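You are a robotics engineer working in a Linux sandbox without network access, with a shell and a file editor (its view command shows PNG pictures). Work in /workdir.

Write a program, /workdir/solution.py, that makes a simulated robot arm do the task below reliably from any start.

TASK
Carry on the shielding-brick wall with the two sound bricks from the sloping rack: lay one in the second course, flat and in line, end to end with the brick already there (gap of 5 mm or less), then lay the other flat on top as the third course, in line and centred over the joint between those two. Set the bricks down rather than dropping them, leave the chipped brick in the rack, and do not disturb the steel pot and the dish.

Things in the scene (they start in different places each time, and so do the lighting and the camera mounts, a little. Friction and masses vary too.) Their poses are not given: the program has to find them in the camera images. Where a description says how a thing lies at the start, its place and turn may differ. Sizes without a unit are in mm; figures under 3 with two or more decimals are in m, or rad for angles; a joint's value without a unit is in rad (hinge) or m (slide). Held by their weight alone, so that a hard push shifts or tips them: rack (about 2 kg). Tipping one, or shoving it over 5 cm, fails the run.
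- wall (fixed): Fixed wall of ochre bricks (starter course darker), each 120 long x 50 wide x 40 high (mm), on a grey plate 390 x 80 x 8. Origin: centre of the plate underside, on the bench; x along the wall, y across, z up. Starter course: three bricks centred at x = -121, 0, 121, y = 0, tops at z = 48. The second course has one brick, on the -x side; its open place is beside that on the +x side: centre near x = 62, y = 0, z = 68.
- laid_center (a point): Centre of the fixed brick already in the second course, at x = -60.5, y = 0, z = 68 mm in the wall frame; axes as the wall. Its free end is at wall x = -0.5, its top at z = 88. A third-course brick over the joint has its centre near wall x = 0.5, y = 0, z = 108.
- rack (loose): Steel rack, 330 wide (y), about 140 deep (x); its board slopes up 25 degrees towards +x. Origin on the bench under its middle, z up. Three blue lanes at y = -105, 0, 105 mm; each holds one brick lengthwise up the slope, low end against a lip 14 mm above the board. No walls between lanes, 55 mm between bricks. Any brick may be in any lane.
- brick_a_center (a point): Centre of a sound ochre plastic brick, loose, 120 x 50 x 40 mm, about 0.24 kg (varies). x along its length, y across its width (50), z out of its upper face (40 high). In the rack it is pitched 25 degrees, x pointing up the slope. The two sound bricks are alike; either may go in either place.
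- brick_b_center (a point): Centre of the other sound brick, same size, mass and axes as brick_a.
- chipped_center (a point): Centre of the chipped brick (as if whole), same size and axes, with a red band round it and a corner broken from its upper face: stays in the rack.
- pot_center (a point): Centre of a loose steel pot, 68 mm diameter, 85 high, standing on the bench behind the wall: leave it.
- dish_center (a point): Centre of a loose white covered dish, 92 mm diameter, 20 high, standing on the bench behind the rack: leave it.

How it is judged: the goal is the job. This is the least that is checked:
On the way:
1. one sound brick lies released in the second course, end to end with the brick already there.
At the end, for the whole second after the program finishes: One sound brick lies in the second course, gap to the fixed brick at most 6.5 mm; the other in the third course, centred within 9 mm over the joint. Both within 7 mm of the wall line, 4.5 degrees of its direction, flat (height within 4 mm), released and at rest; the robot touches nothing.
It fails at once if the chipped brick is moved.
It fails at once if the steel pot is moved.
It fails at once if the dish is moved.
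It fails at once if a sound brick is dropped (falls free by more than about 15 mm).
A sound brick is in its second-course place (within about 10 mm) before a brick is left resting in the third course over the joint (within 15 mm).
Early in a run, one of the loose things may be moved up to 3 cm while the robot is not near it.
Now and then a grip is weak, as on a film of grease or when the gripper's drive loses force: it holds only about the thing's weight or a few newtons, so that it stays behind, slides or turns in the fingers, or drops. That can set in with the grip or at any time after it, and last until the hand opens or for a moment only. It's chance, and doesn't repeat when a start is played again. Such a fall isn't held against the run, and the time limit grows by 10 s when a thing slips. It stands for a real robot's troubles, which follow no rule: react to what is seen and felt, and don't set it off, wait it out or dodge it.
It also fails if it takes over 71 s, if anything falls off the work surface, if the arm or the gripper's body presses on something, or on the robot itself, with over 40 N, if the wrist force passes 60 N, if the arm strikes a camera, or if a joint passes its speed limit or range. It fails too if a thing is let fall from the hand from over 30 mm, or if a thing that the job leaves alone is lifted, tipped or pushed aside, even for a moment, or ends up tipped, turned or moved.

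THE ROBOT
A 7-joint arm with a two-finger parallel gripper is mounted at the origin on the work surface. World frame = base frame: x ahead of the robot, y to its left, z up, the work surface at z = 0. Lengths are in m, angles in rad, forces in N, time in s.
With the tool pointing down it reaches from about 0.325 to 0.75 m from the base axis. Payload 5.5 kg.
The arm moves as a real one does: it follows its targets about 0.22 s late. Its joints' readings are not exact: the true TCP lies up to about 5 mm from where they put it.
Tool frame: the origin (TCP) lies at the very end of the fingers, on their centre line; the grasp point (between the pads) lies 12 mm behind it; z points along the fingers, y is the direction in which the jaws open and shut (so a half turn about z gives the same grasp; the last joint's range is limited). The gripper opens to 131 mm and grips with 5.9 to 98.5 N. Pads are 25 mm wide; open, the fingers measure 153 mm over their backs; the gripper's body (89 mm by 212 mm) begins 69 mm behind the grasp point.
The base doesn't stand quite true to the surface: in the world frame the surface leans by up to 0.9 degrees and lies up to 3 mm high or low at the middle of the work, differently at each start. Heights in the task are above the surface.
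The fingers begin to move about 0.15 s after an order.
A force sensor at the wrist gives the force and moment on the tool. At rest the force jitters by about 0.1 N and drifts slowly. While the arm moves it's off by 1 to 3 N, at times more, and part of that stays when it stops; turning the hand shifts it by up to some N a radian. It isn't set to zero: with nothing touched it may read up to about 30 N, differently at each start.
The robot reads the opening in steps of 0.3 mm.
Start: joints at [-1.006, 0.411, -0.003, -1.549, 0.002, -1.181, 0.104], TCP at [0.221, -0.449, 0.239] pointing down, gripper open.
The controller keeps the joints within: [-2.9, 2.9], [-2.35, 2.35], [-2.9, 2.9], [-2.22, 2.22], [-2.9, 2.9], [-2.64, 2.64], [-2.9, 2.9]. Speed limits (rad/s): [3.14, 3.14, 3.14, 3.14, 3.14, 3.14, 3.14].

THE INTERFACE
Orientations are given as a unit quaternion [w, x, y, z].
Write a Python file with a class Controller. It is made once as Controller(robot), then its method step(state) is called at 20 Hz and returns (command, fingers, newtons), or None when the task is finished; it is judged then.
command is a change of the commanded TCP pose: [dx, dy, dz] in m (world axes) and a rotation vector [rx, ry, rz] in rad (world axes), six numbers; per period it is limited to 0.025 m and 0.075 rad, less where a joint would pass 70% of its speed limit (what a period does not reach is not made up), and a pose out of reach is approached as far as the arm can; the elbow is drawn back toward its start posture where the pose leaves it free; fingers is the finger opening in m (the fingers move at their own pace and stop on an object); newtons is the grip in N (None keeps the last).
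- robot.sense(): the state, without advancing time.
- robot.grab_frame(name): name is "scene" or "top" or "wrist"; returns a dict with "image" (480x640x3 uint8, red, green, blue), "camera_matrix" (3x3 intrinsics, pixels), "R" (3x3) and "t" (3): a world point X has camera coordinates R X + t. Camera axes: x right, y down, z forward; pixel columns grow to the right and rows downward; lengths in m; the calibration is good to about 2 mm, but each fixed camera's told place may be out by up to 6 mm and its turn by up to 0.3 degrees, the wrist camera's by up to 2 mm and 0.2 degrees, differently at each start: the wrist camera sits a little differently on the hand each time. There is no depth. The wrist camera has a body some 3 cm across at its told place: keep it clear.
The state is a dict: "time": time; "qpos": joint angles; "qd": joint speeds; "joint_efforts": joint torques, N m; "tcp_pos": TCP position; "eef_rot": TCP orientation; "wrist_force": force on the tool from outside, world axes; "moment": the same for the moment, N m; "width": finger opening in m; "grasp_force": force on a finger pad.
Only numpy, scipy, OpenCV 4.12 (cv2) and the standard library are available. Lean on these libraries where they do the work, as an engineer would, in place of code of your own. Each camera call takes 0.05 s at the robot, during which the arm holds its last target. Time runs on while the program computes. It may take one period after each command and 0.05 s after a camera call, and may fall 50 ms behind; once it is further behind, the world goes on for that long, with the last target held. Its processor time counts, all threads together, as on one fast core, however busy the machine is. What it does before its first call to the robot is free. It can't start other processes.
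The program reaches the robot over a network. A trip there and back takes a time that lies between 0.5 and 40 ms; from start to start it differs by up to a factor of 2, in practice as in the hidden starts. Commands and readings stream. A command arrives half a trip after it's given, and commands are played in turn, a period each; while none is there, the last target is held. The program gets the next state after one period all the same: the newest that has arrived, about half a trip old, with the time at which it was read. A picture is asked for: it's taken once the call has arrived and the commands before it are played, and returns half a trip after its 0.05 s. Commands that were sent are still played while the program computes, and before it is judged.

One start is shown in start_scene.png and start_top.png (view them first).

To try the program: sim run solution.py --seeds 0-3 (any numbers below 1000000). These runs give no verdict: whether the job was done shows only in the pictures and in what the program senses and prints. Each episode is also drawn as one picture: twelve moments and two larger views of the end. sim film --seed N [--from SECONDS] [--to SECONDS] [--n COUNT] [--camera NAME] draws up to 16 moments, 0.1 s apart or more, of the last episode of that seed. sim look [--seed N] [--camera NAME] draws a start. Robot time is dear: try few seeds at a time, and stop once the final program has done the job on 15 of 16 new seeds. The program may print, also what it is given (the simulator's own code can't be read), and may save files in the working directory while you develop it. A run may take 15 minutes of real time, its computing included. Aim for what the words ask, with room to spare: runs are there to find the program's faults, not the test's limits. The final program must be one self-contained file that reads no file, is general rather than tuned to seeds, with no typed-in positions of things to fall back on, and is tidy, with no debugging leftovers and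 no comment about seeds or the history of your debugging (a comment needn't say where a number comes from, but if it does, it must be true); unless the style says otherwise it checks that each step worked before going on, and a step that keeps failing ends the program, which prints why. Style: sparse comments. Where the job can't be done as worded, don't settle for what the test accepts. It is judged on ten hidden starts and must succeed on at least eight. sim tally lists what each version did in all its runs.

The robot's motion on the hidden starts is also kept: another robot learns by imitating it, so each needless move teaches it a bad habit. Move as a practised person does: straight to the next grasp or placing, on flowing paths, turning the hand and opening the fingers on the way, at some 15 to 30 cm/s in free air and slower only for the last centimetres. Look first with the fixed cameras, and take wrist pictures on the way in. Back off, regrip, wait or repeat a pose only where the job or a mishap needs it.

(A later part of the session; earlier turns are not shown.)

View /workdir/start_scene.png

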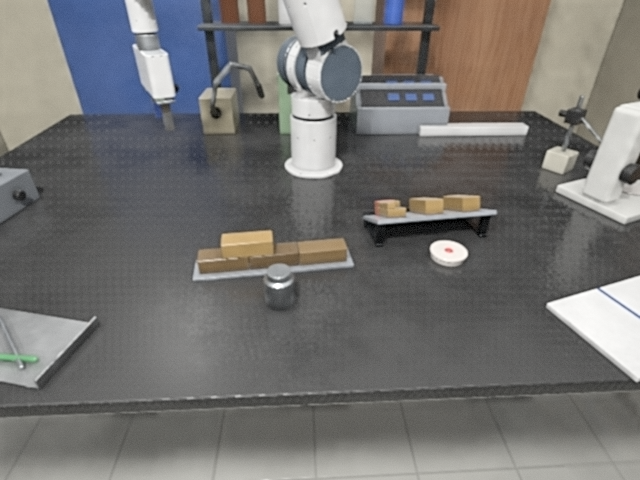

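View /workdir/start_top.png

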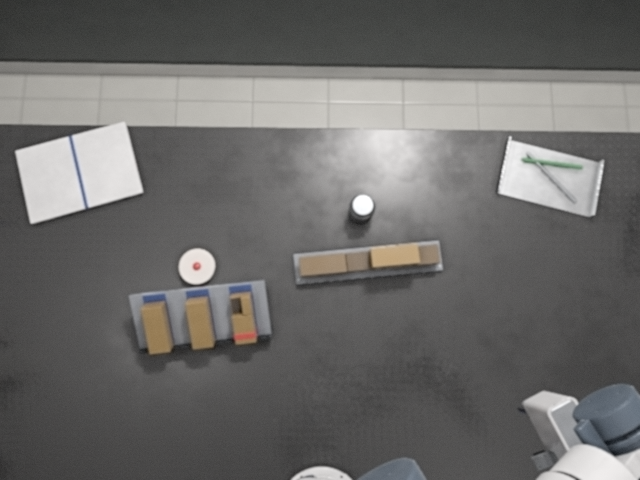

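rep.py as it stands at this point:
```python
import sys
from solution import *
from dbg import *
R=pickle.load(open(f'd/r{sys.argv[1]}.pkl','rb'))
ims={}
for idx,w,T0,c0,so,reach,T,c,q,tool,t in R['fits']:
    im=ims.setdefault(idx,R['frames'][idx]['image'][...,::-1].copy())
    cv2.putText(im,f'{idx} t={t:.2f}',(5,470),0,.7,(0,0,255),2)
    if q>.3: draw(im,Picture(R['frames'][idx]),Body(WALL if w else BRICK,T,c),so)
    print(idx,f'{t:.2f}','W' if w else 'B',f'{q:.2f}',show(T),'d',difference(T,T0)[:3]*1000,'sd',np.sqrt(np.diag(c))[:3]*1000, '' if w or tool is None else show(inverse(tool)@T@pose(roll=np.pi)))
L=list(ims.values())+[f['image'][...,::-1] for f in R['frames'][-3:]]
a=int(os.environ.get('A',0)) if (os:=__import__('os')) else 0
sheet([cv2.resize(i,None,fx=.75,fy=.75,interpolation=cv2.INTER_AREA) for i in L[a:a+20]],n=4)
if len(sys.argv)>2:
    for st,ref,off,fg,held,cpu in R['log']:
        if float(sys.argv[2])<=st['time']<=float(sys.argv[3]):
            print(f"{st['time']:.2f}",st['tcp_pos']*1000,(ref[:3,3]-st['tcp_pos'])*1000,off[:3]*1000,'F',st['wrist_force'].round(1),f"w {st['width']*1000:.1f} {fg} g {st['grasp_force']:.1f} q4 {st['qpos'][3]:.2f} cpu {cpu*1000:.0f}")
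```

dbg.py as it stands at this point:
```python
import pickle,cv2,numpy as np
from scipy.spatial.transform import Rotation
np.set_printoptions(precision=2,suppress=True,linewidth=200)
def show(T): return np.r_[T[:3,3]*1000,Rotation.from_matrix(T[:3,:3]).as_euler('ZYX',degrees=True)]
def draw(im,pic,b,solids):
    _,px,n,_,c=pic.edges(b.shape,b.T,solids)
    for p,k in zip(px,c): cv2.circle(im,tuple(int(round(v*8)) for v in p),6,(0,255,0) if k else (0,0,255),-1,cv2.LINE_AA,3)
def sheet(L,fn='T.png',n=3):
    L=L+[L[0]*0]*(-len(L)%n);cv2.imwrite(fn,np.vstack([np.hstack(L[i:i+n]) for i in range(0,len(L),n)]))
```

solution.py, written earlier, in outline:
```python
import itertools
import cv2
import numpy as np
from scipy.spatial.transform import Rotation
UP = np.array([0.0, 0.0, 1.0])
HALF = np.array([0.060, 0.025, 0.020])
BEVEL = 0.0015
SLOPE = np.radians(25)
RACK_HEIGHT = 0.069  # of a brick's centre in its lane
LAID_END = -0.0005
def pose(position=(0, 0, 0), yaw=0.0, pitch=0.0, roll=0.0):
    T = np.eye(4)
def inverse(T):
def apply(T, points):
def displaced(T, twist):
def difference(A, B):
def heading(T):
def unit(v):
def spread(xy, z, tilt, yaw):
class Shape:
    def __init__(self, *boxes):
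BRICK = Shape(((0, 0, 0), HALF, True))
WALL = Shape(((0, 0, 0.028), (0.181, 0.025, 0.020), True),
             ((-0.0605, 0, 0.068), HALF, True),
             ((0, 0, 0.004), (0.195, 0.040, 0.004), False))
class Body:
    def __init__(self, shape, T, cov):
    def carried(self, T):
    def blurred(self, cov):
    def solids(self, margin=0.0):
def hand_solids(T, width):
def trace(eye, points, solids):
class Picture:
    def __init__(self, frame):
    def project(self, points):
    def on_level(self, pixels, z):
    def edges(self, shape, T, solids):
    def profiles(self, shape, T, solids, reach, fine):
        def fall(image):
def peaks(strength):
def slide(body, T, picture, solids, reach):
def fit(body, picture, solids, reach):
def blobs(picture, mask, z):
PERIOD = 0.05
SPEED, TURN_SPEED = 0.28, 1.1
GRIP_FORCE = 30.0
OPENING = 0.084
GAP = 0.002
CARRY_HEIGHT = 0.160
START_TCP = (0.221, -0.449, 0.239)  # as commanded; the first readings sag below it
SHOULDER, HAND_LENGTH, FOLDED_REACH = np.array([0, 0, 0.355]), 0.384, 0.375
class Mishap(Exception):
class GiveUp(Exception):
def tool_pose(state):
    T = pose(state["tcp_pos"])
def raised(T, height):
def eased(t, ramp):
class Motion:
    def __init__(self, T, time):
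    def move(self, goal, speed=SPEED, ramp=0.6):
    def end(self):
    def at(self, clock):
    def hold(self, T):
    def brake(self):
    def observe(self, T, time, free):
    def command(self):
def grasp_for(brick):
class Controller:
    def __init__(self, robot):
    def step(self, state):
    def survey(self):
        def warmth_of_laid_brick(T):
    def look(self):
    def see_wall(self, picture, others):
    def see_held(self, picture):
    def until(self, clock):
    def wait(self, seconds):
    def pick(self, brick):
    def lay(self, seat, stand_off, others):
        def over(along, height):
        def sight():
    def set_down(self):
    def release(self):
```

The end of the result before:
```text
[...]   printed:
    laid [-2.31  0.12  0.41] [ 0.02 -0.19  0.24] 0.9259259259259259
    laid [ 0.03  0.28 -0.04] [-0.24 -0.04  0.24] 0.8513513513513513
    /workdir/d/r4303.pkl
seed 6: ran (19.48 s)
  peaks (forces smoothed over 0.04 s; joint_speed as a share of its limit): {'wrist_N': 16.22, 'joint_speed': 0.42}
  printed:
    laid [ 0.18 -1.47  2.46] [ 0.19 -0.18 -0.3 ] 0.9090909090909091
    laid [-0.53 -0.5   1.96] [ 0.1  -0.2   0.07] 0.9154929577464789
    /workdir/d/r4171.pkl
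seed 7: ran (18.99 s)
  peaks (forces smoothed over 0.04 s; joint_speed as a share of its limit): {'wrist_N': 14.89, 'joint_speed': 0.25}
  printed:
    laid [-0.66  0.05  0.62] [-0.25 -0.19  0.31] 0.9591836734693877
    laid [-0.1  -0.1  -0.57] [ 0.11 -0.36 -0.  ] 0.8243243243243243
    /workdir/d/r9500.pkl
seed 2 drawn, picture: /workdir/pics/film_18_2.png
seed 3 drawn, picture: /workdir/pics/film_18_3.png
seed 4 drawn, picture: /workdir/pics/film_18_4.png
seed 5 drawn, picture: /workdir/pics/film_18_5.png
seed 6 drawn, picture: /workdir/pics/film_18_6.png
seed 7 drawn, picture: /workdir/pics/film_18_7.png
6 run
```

```bash
cd /workdir; python3 rep.py 1578 6.5 9.5; cp T.png T2.png; python3 rep.py 5148
```

View /workdir/T.png

View /workdir/T2.png

```text
1 0.00 W 0.90 [569.14 321.3   -0.08  79.24   0.02   0.07] d [-1.01  4.82 -0.08] sd [0.31 0.53 0.97] 
1 0.00 B 1.00 [611.68 -21.51  68.97   4.57 -24.99  -0.02] d [ 3.23 -0.96 -0.03] sd [0.86 0.57 1.  ] 
1 0.00 B 0.89 [ 619.97 -124.95   69.      5.38  -24.99   -0.  ] d [3.81 2.11 0.  ] sd [0.95 0.61 1.  ] 
1 0.00 B 0.69 [ 628.02 -229.43   68.99    5.52  -25.     -0.01] d [ 3.15  4.77 -0.01] sd [0.9  0.59 1.  ] 
2 2.51 B 0.99 [611.58 -19.34  69.15   4.65 -25.26   0.26] d [-0.1   2.17  0.18] sd [0.21 0.23 0.84] [ 20.03 -45.63  98.81  -6.79  14.31   1.01]
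3 3.06 B 0.97 [611.57 -19.83  69.13   4.79 -25.5    0.04] d [-0.02 -0.49 -0.03] sd [0.25 0.2  1.2 ] [-17.2    0.58  62.4   -0.14  13.08  -0.13]
4 4.61 B 0.83 [615.05 -17.63 125.05   4.1  -24.49   0.18] d [0.69 0.73 0.17] sd [0.22 0.24 0.78] [ 4.39 -0.68 -9.22  0.07 12.21  0.03]
5 6.37 B 0.72 [587.35 343.44 162.08 -89.51  -0.85   2.64] d [-0.17 -0.25  0.16] sd [0.2  0.2  0.69] [ 4.61 -0.52 -9.43  0.05 12.03  0.04]
5 6.37 W 0.70 [566.73 321.84  -2.87  79.3   -0.04   0.51] d [-2.41  0.54 -2.79] sd [1.34 6.9  1.97] 
6 6.92 B 0.92 [ 583.6   387.81  147.11 -100.56    1.56    0.17] d [ 0.06 -0.17  0.33] sd [0.18 0.21 0.65] [ 4.68 -0.61 -9.79  0.1  11.68  0.05]
6 6.92 W 1.00 [566.32 320.17  -3.26  79.25  -0.06   0.47] d [-0.41 -1.67 -0.39] sd [0.24 0.77 0.97] 
7 7.47 B 0.89 [ 579.36  386.43   82.52 -100.81    0.33   -0.56] d [ 0.04 -0.08  0.22] sd [0.18 0.19 0.64] [  4.7   -0.67 -10.02   0.14  11.51   0.05]
7 7.47 W 0.99 [566.54 320.07  -2.85  79.26  -0.05   0.49] d [ 0.22 -0.1   0.41] sd [0.19 0.75 0.64] 
8 8.97 B 0.98 [ 578.7   377.65   65.57 -100.68    0.07   -0.38] d [ 0.13 -2.83  0.08] sd [0.21 0.4  0.9 ] [ 7.35 -3.53 -0.7   0.07 11.24  0.43]
8 8.97 W 1.00 [566.62 319.99  -2.56  79.32  -0.02   0.49] d [ 0.08 -0.09  0.29] sd [0.37 1.86 0.62] 
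9 11.12 B 0.60 [ 620.99 -125.96   66.45    5.91  -25.02    0.81] d [ 1.03 -1.   -2.55] sd [0.37 0.58 1.53] [ -6.19  58.38  84.29 -12.67  14.7    0.85]
10 11.53 B 0.96 [ 620.89 -123.85   69.23    4.86  -25.58    0.07] d [0.92 1.1  0.23] sd [0.39 0.28 2.09] [-16.8   -0.23  82.76  -0.48  13.73   0.37]
11 12.08 B 0.95 [ 620.97 -123.91   69.3     4.86  -25.76    0.09] d [ 0.09 -0.05  0.07] sd [0.35 0.27 1.82] [-16.95  -0.21  61.21   0.14  13.19   0.01]
12 13.63 B 0.94 [ 623.16 -120.75  127.41    4.17  -24.4     0.34] d [0.27 1.22 2.08] sd [0.24 0.24 0.8 ] [  4.05  -1.2  -12.15   0.03  11.89   0.09]
13 15.39 B 0.62 [575.88 271.25 161.88 -89.28  -0.38   2.32] d [-0.26 -0.1  -0.06] sd [0.24 0.21 0.78] [  4.15  -0.94 -12.12   0.1   11.66   0.11]
13 15.39 B 0.62 [575.96 271.07 162.62 -89.29   0.26   2.3 ] d [-0.18 -0.27  0.68] sd [0.25 0.23 0.95] [  4.18  -1.04 -12.88   0.13  11.02   0.09]
13 15.49 B 0.62 [575.96 271.08 162.61 -89.29   0.27   2.32] d [-0.18 -0.27  0.66] sd [0.25 0.23 0.94] [  4.18  -1.04 -12.87   0.14  11.01   0.11]
13 15.54 B 0.62 [575.96 271.08 162.61 -89.29   0.24   2.29] d [-0.18 -0.27  0.67] sd [0.25 0.23 0.95] [  4.18  -1.04 -12.87   0.13  11.05   0.08]
13 15.59 B 0.62 [575.95 271.09 162.53 -89.29   0.23   2.31] d [-0.61 -2.6  12.34] sd [0.25 0.23 0.95] [  4.18  -1.03 -12.78   0.13  11.06   0.09]
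13 15.64 B 0.62 [575.94 271.1  162.52 -89.29   0.25   2.32] d [-0.62 -2.6  12.33] sd [0.25 0.23 0.94] [  4.18  -1.03 -12.77   0.14  11.04   0.11]
13 15.69 B 0.64 [575.96 271.09 162.56 -89.29   0.19   2.29] d [-0.6  -2.6  12.38] sd [0.26 0.23 0.96] [  4.17  -1.05 -12.82   0.13  11.09   0.08]
13 15.74 W 0.80 [566.77 321.04  -2.61  79.28   0.01   0.56] d [ 0.14  1.05 -0.04] sd [0.36 0.44 0.81] 
14 16.29 B 0.89 [ 568.85  317.75  150.52 -100.87    1.72   -0.47] d [-0.22  0.12 -0.66] sd [0.21 0.24 0.75] [  4.24  -0.81 -12.15   0.17  11.14   0.06]
14 16.29 W 1.00 [566.76 321.03  -2.49  79.3    0.02   0.57] d [-0.01 -0.    0.11] sd [0.35 1.67 0.91] 
15 16.84 B 0.87 [ 567.72  318.68  118.64 -100.8     0.04   -0.7 ] d [-0.02  0.06 -0.13] sd [0.19 0.2  0.68] [  4.21  -0.77 -12.01   0.18  11.13   0.05]
15 16.84 W 1.00 [566.82 321.02  -2.33  79.31   0.02   0.57] d [ 0.06 -0.02  0.16] sd [0.46 2.3  0.93] 
16 18.25 B 0.81 [ 568.4   319.58  105.92 -100.86    0.12   -0.69] d [ 0.56  0.22 -0.8 ] sd [0.22 0.23 0.56] [ 3.69 -4.26 -1.66  0.32 10.66  0.35]
16 18.25 W 0.99 [566.89 320.99  -2.06  79.33   0.04   0.58] d [ 0.08 -0.02  0.27] sd [0.52 2.65 0.94] 
6.52 [585.18 371.78 153.68] [-2.28 21.32 -5.18] [-0.47  0.33 -0.62] F [-20.9  -0.1  -8.5] w 50.0 0.0 g 30.0 q4 -1.11 cpu 0
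6.57 [585.   375.89 153.74] [-2.19 17.39 -7.98] [-0.46  0.31 -0.6 ] F [-20.5  -0.3  -8.3] w 50.0 0.0 g 30.0 q4 -1.11 cpu 0
6.62 [584.79 379.02 153.63] [ -2.09  14.32 -11.64] [-0.45  0.28 -0.58] F [-20.6  -1.1  -8.2] w 50.0 0.0 g 30.0 q4 -1.10 cpu 0
6.67 [584.35 381.83 152.99] [ -1.79  11.58 -15.78] [-0.44  0.23 -0.54] F [-20.7  -1.6  -8.1] w 50.0 0.0 g 30.0 q4 -1.10 cpu 1
6.72 [584.04 384.77 151.62] [ -1.65   8.73 -20.14] [-0.43  0.17 -0.49] F [-20.8  -1.1  -8.4] w 50.0 0.0 g 30.0 q4 -1.10 cpu 0
6.77 [584.01 387.87 149.73] [ -1.81   5.72 -24.78] [-0.41  0.13 -0.43] F [-21.1  -1.2  -8.6] w 50.0 0.0 g 30.0 q4 -1.10 cpu 0
6.82 [584.56 391.14 147.4 ] [ -2.57   2.57 -29.59] [-0.38  0.15 -0.38] F [-20.9  -0.4  -8.4] w 50.0 0.0 g 30.0 q4 -1.10 cpu 0
6.87 [585.   393.47 143.97] [ -3.23   0.35 -33.62] [-0.36  0.17 -0.34] F [-20.   -0.7  -7.7] w 50.0 0.0 g 30.0 q4 -1.10 cpu 0
6.92 [584.24 394.6  138.65] [ -2.76  -0.66 -38.21] [-0.34  0.19 -0.31] F [-20.4  -0.5  -7. ] w 50.0 0.0 g 30.0 q4 -1.11 cpu 41
7.03 [581.24 395.58 123.79] [ -0.07  -1.65 -32.57] [-0.35  0.2  -0.31] F [-20.9  -0.6  -8.8] w 50.0 0.0 g 30.0 q4 -1.12 cpu 0
7.08 [580.36 395.63 117.87] [  0.48  -1.88 -34.62] [-0.35  0.21 -0.3 ] F [-22.   -1.4  -8.9] w 50.0 0.0 g 30.0 q4 -1.13 cpu 0
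7.12 [581.05 395.54 112.75] [ -0.44  -2.03 -34.42] [-0.36  0.23 -0.28] F [-20.6  -1.5  -8.5] w 50.0 0.0 g 30.0 q4 -1.13 cpu 0
7.17 [581.93 395.23 106.74] [ -1.52  -1.97 -32.32] [-0.36  0.24 -0.27] F [-20.4  -1.3  -7.4] w 50.0 0.0 g 30.0 q4 -1.14 cpu 0
7.22 [581.78 394.67  99.45] [ -1.53  -1.61 -27.89] [-0.36  0.24 -0.27] F [-20.7  -1.6  -8.4] w 50.0 0.0 g 30.0 q4 -1.14 cpu 0
7.28 [580.89 394.09  91.93] [ -0.73  -1.17 -22.26] [-0.36  0.25 -0.27] F [-20.7  -1.3  -8.5] w 50.0 0.0 g 30.0 q4 -1.15 cpu 0
7.33 [580.08 393.71  85.36] [  0.02  -0.84 -16.72] [-0.36  0.25 -0.28] F [-20.2  -1.   -8.9] w 50.0 0.0 g 30.0 q4 -1.15 cpu 0
7.38 [579.73 393.45  80.18] [  0.36  -0.59 -11.94] [-0.37  0.25 -0.3 ] F [-21.2  -1.5  -9.6] w 50.0 0.0 g 30.0 q4 -1.16 cpu 0
7.42 [579.72 393.26  76.37] [ 0.37 -0.4  -8.18] [-0.38  0.25 -0.33] F [-21.   -1.   -9.2] w 50.0 0.0 g 30.0 q4 -1.16 cpu 1
7.47 [579.85 393.11  73.68] [ 0.21 -0.43 -5.77] [-0.39  0.25 -0.37] F [-20.8  -1.1  -8.9] w 50.0 0.0 g 30.0 q4 -1.16 cpu 29
7.58 [580.13 393.    70.74] [-0.24 -1.3  -4.31] [-0.4   0.25 -0.4 ] F [-21.   -1.2  -8.7] w 50.0 0.0 g 30.0 q4 -1.17 cpu 0
7.62 [580.28 393.01  70.07] [-0.7  -3.1  -6.31] [-0.39  0.25 -0.43] F [-20.7  -1.1  -8.7] w 50.0 0.0 g 30.0 q4 -1.17 cpu 1
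7.67 [580.41 393.    69.57] [-1.08 -4.49 -7.9 ] [-0.37  0.26 -0.44] F [-20.7  -1.   -8.5] w 50.0 0.0 g 30.0 q4 -1.17 cpu 0
7.72 [580.49 392.81  68.82] [-1.33 -5.31 -8.65] [-0.34  0.28 -0.43] F [-20.5  -0.8  -8.2] w 50.0 0.0 g 30.0 q4 -1.17 cpu 0
7.78 [580.33 392.18  67.56] [-1.25 -5.14 -8.22] [-0.33  0.3  -0.42] F [-20.5  -1.3  -8.5] w 50.0 0.0 g 30.0 q4 -1.17 cpu 0
7.83 [580.06 391.1   65.98] [-0.99 -4.15 -7.25] [-0.32  0.31 -0.4 ] F [-20.4  -1.3  -8.4] w 50.0 0.0 g 30.0 q4 -1.18 cpu 0
7.88 [579.78 389.84  64.14] [-0.72 -2.88 -6.  ] [-0.31  0.31 -0.4 ] F [-19.9  -1.   -8.4] w 50.0 0.0 g 30.0 q4 -1.18 cpu 0
7.92 [579.42 388.6   62.32] [-0.35 -1.65 -4.78] [-0.31  0.3  -0.41] F [-20.8  -0.8  -8.8] w 50.0 0.0 g 30.0 q4 -1.19 cpu 1
7.97 [579.22 387.77  60.94] [-0.15 -0.82 -4.  ] [-0.31  0.3  -0.41] F [-21.   -1.   -9.1] w 50.0 0.0 g 30.0 q4 -1.19 cpu 0
8.03 [579.2  387.38  59.97] [-0.14 -0.43 -3.63] [-0.31  0.3  -0.41] F [-20.8  -1.   -8.5] w 50.0 0.0 g 30.0 q4 -1.19 cpu 0
8.07 [579.2  387.25  59.2 ] [-0.14 -0.29 -3.46] [-0.31  0.3  -0.41] F [-20.8  -1.2  -8.8] w 50.0 0.0 g 30.0 q4 -1.19 cpu 1
8.12 [579.17 387.21  58.51] [-0.1  -0.25 -3.38] [-0.31  0.3  -0.41] F [-20.7  -1.3  -8.6] w 50.0 0.0 g 30.0 q4 -1.20 cpu 1
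8.18 [579.11 387.18  57.84] [-0.04 -0.23 -3.3 ] [-0.31  0.3  -0.41] F [-20.8  -1.3  -8.6] w 50.0 0.0 g 30.0 q4 -1.20 cpu 1
8.22 [579.06 387.15  57.17] [ 0.01 -0.2  -3.23] [-0.31  0.3  -0.41] F [-20.5  -0.8  -8.4] w 50.0 0.0 g 30.0 q4 -1.20 cpu 0
8.28 [579.04 387.12  56.62] [ 0.02 -0.16 -2.49] [-0.31  0.3  -0.41] F [-22.1  -2.2   3.5] w 50.0 0.084 g 30.0 q4 -1.20 cpu 0
8.32 [579.4  387.24  56.62] [-0.33 -0.28 -1.69] [-0.31  0.3  -0.41] F [-23.2  -2.3   2.7] w 50.0 0.084 g 30.0 q4 -1.20 cpu 0
8.38 [579.4  387.23  56.59] [-0.33 -0.28 -0.84] [-0.31  0.3  -0.41] F [-24.7  -2.9   7.7] w 50.0 0.084 g 30.0 q4 -1.20 cpu 0
8.43 [579.41 387.23  56.56] [-0.34 -0.28 -0.63] [-0.31  0.3  -0.41] F [-26.5  -3.5  13.6] w 50.0 0.084 g 30.0 q4 -1.20 cpu 0
8.47 [579.72 387.32  55.09] [-0.66 -0.36  0.85] [-0.31  0.3  -0.41] F [-20.   -0.1  -6.1] w 54.9 0.084 g 0.0 q4 -1.21 cpu 0
8.53 [578.33 386.59  53.43] [0.74 0.37 2.61] [-0.31  0.3  -0.41] F [-22.   -2.   -8.1] w 64.4 0.084 g 0.0 q4 -1.21 cpu 0
8.57 [578.64 386.8   53.9 ] [0.42 0.15 2.87] [-0.31  0.3  -0.41] F [-20.9  -1.3  -6.3] w 75.1 0.084 g 0.0 q4 -1.21 cpu 0
8.62 [578.84 386.84  53.85] [0.22 0.11 4.71] [-0.31  0.3  -0.41] F [-20.4  -1.3  -5.8] w 80.8 0.084 g 0.0 q4 -1.21 cpu 0
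8.68 [578.21 386.45  52.88] [0.85 0.5  8.86] [-0.31  0.3  -0.41] F [-20.7  -1.6  -6.8] w 83.0 0.084 g 0.0 q4 -1.21 cpu 1
8.72 [577.87 386.27  52.5 ] [ 1.2   0.68 13.97] [-0.31  0.3  -0.41] F [-20.9  -1.4  -6.6] w 83.5 0.084 g 0.0 q4 -1.21 cpu 0
8.78 [577.93 386.4   52.88] [ 1.14  0.56 19.85] [-0.31  0.3  -0.41] F [-20.7  -1.3  -7. ] w 83.8 0.084 g 0.0 q4 -1.21 cpu 0
8.82 [578.32 386.68  54.57] [ 0.75  0.28 25.81] [-0.31  0.3  -0.41] F [-20.6  -1.2  -7.3] w 84.1 0.084 g 0.0 q4 -1.21 cpu 0
8.88 [578.2  386.54  57.66] [ 0.87  0.41 31.44] [-0.31  0.3  -0.41] F [-20.5  -1.2  -6.6] w 84.1 0.084 g 0.0 q4 -1.21 cpu 0
8.93 [577.58 386.11  61.6 ] [ 1.49  0.84 36.84] [-0.31  0.3  -0.41] F [-20.7  -0.8  -6.6] w 84.1 0.084 g 0.0 q4 -1.21 cpu 0
8.97 [576.59 385.51  66.37] [ 2.5   1.23 44.4 ] [-0.31  0.3  -0.41] F [-20.2  -1.2  -7.3] w 84.1 0.084 g 0.0 q4 -1.21 cpu 21
9.07 [577.02 385.86  80.26] [ 2.19 -0.53 41.51] [-0.32  0.29 -0.42] F [-21.1  -1.5  -5.7] w 84.1 0.084 g 0.0 q4 -1.21 cpu 1
9.12 [578.44 386.58  88.  ] [ 1.05 -4.8  42.51] [-0.32  0.29 -0.43] F [-20.2  -1.4  -5.1] w 84.1 0.084 g 0.0 q4 -1.20 cpu 0
9.18 [578.37 386.53  95.  ] [ 1.49 -9.16 40.31] [-0.33  0.29 -0.45] F [-21.3  -0.9  -6.3] w 84.1 0.084 g 0.0 q4 -1.19 cpu 0
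9.22 [578.   386.1  102.76] [  2.36 -14.83  35.83] [-0.33  0.29 -0.46] F [-20.2  -1.6  -6.7] w 84.1 0.084 g 0.0 q4 -1.19 cpu 0
9.28 [578.32 385.26 111.39] [  2.68 -21.84  29.14] [-0.33  0.29 -0.46] F [-20.2  -1.4  -6.1] w 84.1 0.084 g 0.0 q4 -1.18 cpu 1
9.32 [579.   383.39 119.57] [  2.79 -29.5   21.85] [-0.33  0.29 -0.46] F [-20.7  -0.3  -4.9] w 84.1 0.084 g 0.0 q4 -1.18 cpu 0
9.38 [579.66 380.08 126.38] [  3.04 -37.27  15.33] [-0.33  0.3  -0.46] F [-20.7  -0.4  -5.3] w 84.1 0.084 g 0.0 q4 -1.18 cpu 0
9.43 [581.04 375.73 132.11] [  2.68 -45.29   9.83] [-0.33  0.3  -0.45] F [-21.3  -0.1  -6.2] w 84.1 0.084 g 0.0 q4 -1.18 cpu 0
9.47 [583.31 370.23 137.16] [  1.51 -53.12   5.01] [-0.32  0.31 -0.43] F [-19.5   0.4  -4.5] w 84.1 0.084 g 0.0 q4 -1.18 cpu 0
1 0.00 W 0.98 [ 488.08 -191.13   -0.24   92.08   -0.02   -0.1 ] d [ 0.43 -3.29 -0.24] sd [0.26 0.51 0.96] 
1 0.00 B 0.89 [484.99 110.26  68.96  18.16 -25.     0.03] d [ 2.31 -0.27 -0.04] sd [0.84 0.65 1.  ] 
1 0.00 B 0.72 [420.24 308.48  69.01  17.99 -25.     0.01] d [ 3.57 -2.88  0.01] sd [0.77 0.61 1.  ] 
1 0.00 B 0.78 [452.9  209.09  68.99  17.28 -25.     0.02] d [ 2.92  0.01 -0.01] sd [0.74 0.59 1.  ] 
2 2.66 B 0.92 [480.71 116.35  65.42  17.64 -25.93   0.76] d [-4.28  6.09 -3.54] sd [0.23 0.23 1.06] [ 11.24 -55.41 101.17  -6.72  14.7    1.71]
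3 3.21 B 0.96 [480.17 115.95  65.4   17.64 -26.06   0.73] d [-0.54 -0.4  -0.02] sd [0.26 0.17 1.08] [-21.15  -2.99  64.51   0.1   13.06   0.29]
4 4.76 B 0.89 [483.11 115.85 120.78  17.04 -26.25   0.73] d [0.15 1.22 0.04] sd [0.24 0.2  0.77] [ 3.78 -1.12 -8.14 -0.01 13.48 -0.01]
5 6.51 B 0.98 [488.37 -96.99 160.85 -76.37  -2.18   2.77] d [ 0.02 -0.23  0.24] sd [0.19 0.16 0.66] [ 3.95 -1.09 -8.42  0.   13.06 -0.01]
5 6.51 W 0.57 [ 484.4  -183.7     5.5    91.46   -0.18   -0.44] d [-3.68  7.43  5.74] sd [0.61 0.67 2.2 ] 
6 7.07 B 0.94 [ 488.1  -123.16  146.87  -87.81    0.16    0.48] d [-0.01  0.01  0.05] sd [0.19 0.18 0.63] [ 3.93 -1.08 -8.46  0.02 12.92 -0.  ]
6 7.07 W 0.78 [ 485.46 -186.11    6.14   91.61   -0.16   -0.36] d [ 1.06 -2.41  0.64] sd [0.21 0.82 1.76] 
7 7.62 B 0.91 [ 483.53 -118.54   91.79  -88.6     0.36    0.33] d [-0.03 -0.07  0.06] sd [0.18 0.18 0.63] [ 3.98 -1.05 -8.54  0.01 12.89  0.  ]
7 7.62 W 0.86 [ 485.34 -187.05    5.4    91.76   -0.12   -0.16] d [-0.11 -0.95 -0.74] sd [0.18 0.85 1.77] 
8 10.22 B 1.00 [ 482.85 -124.67   61.27  -88.13    0.19    0.17] d [-0.25  0.03 -0.52] sd [0.23 2.01 0.54] [ 6.62 -3.95  5.5  -0.17 12.89  0.34]
8 10.22 W 0.75 [ 485.14 -187.95    5.21   91.78   -0.13   -0.13] d [-0.2  -0.9  -0.19] sd [0.19 0.93 1.87] 
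9 12.27 B 1.00 [415.23 314.42  65.85  17.79 -25.92   0.73] d [-5.01  5.94 -3.16] sd [0.29 0.47 2.23] [-23.37 -50.34  87.78 -11.66  15.47   0.37]
10 12.82 B 0.96 [415.35 313.77  63.75  17.94 -26.22   0.35] d [ 0.13 -0.65 -2.1 ] sd [0.26 0.23 0.94] [-19.88  -0.32  65.54  -0.28  13.42  -0.3 ]
11 14.38 B 0.83 [418.91 310.82 121.72  17.35 -26.55   0.16] d [0.39 1.05 0.65] sd [0.24 0.2  0.75] [ 3.48 -0.89 -9.29 -0.01 13.44 -0.  ]
12 16.18 B 0.89 [ 479.87 -131.24  167.43  -76.23   -2.3     2.88] d [ 0.08 -0.31  0.36] sd [0.22 0.16 0.7 ] [ 3.73 -0.91 -9.7   0.03 12.85  0.01]
12 16.18 W 0.61 [ 485.7  -185.83    5.33   91.74   -0.09   -0.15] d [0.55 2.13 0.12] sd [0.19 0.82 1.97] 
13 16.73 B 0.94 [ 487.14 -185.28  159.72  -87.94    0.61    0.35] d [0.   0.06 0.15] sd [0.2  0.18 0.64] [ 3.64 -0.92 -9.84  0.04 12.63  0.02]
13 16.73 W 0.86 [ 486.24 -185.94    5.92   91.71   -0.05   -0.15] d [ 0.55 -0.11  0.59] sd [0.21 4.21 2.01] 
14 17.28 B 0.92 [ 485.87 -184.81  129.04  -88.32    0.22    0.1 ] d [ 0.05 -0.04  0.23] sd [0.19 0.18 0.64] [  3.64  -0.97 -10.07   0.04  12.58   0.02]
14 17.28 W 0.86 [ 486.21 -185.85    5.47   91.77   -0.08   -0.14] d [-0.04  0.08 -0.45] sd [0.23 4.49 2.  ] 
15 19.98 B 0.97 [ 485.27 -184.58  100.12  -88.24    0.17    0.15] d [-0.36  0.02 -1.01] sd [0.21 0.24 0.53] [ 8.45 -3.44  4.81  0.02 12.66  0.36]
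15 19.98 W 0.89 [ 485.96 -185.82    5.25   91.78   -0.09   -0.18] d [-0.24  0.03 -0.22] sd [0.24 4.69 2.08]
```

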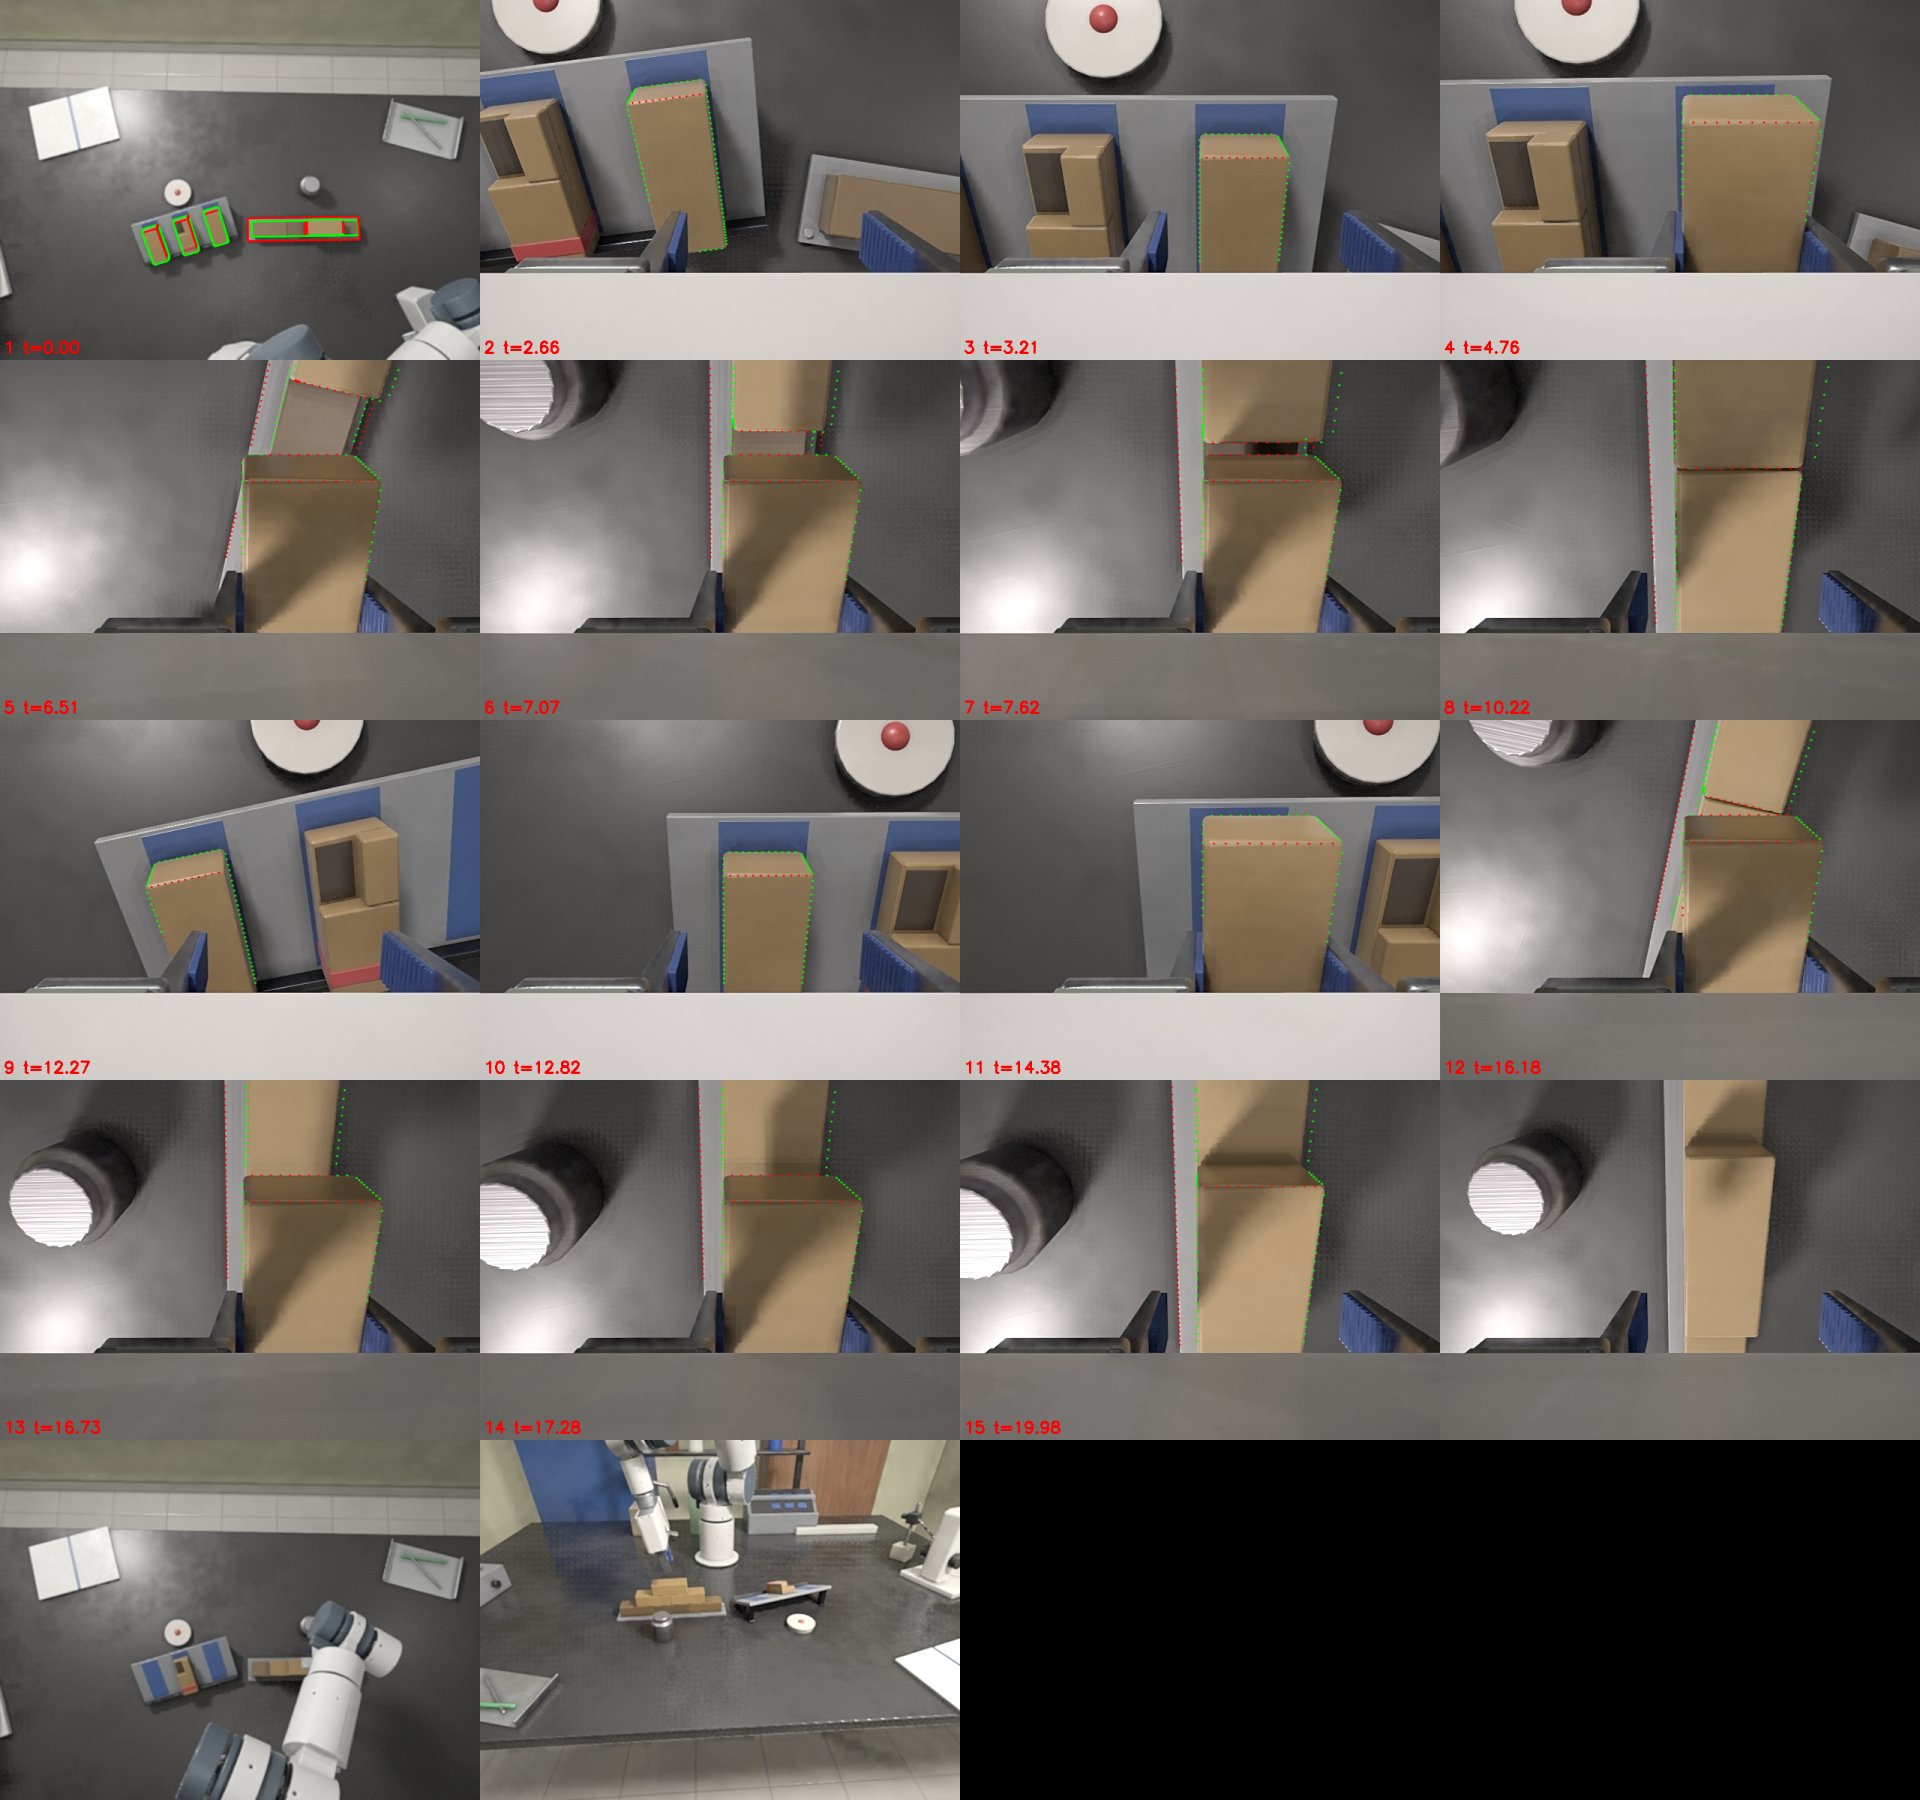

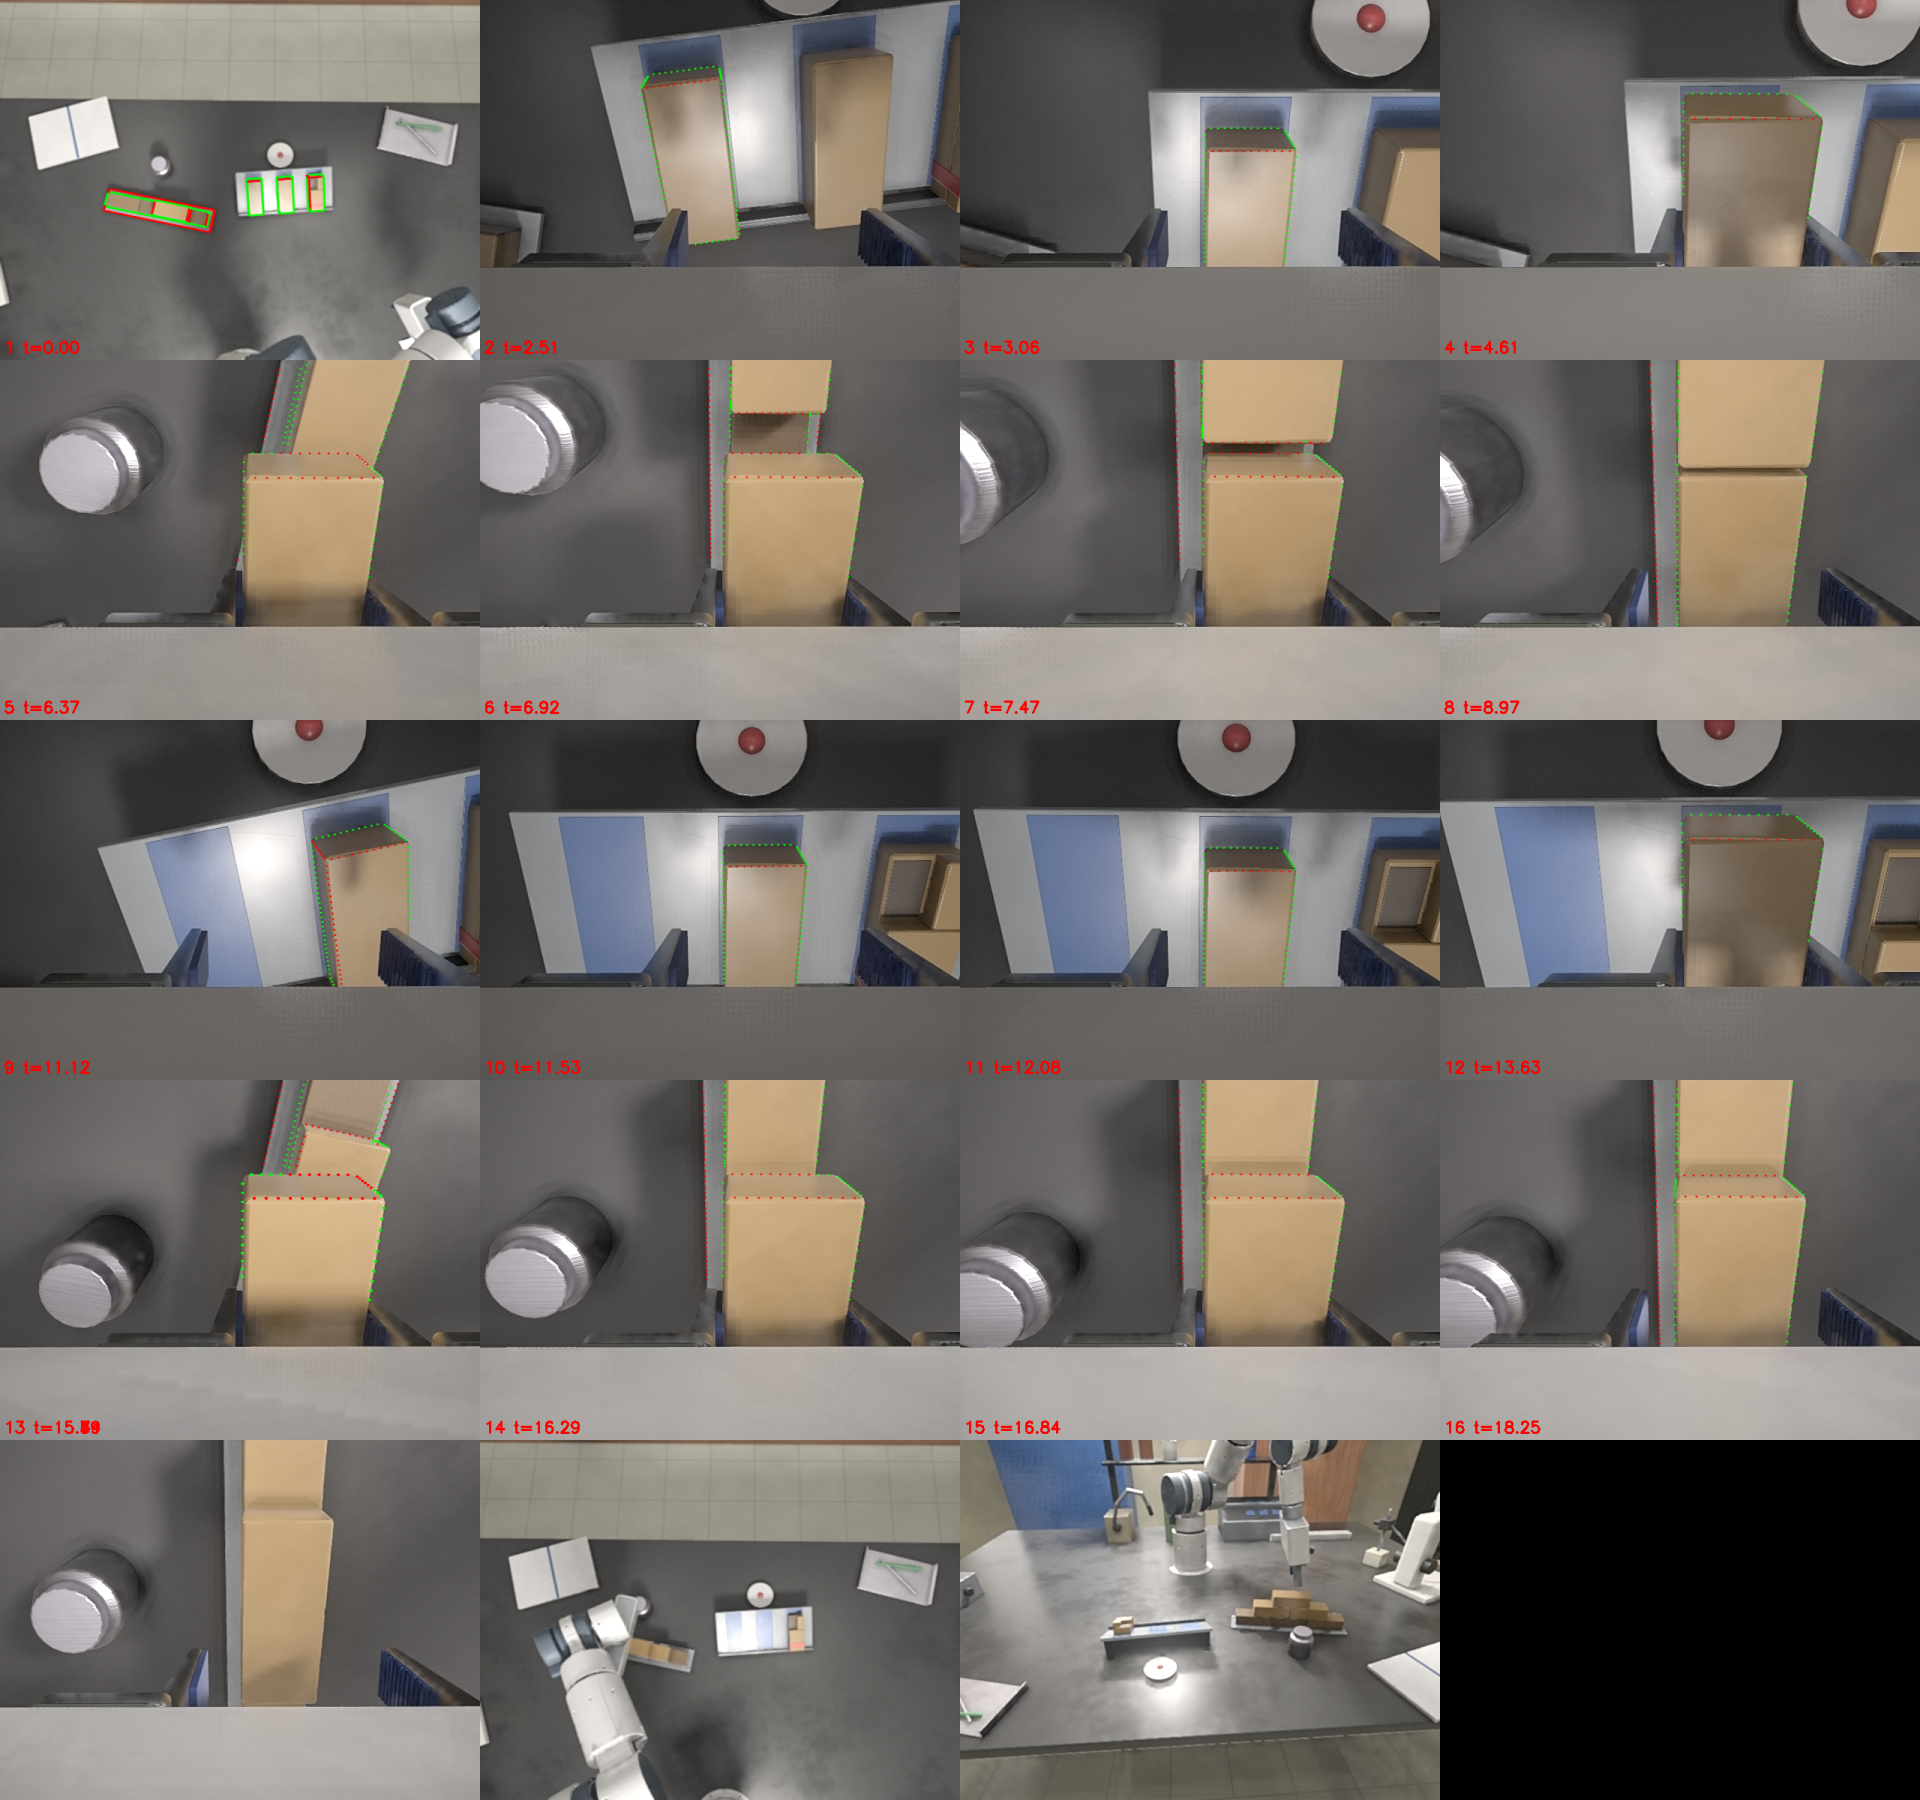

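```bash
cd /workdir; cat > t2.py <<'E'
from solution import *
from dbg import *
L=[]
for n,i in ((5148,5),(5148,6),(1578,9)):
    R=pickle.load(open(f'd/r{n}.pkl','rb'))
    idx,w,T0,c0,so,reach,T,c,q,tool,t=[f for f in R['fits'] if f[0]==i][-1]
    p=Picture(R['frames'][idx]);im=R['frames'][idx]['image'][...,::-1].copy()
    draw(im,p,Body(WALL if w else BRICK,T0,c0),so)
    L+=[im,cv2.cvtColor((p.ochre*255).astype(np.uint8),cv2.COLOR_GRAY2BGR),cv2.cvtColor(np.clip(p.warmth*2+40,0,255).astype(np.uint8),cv2.COLOR_GRAY2BGR)]
sheet(L)
E
python3 t2.py
```

View /workdir/T.png

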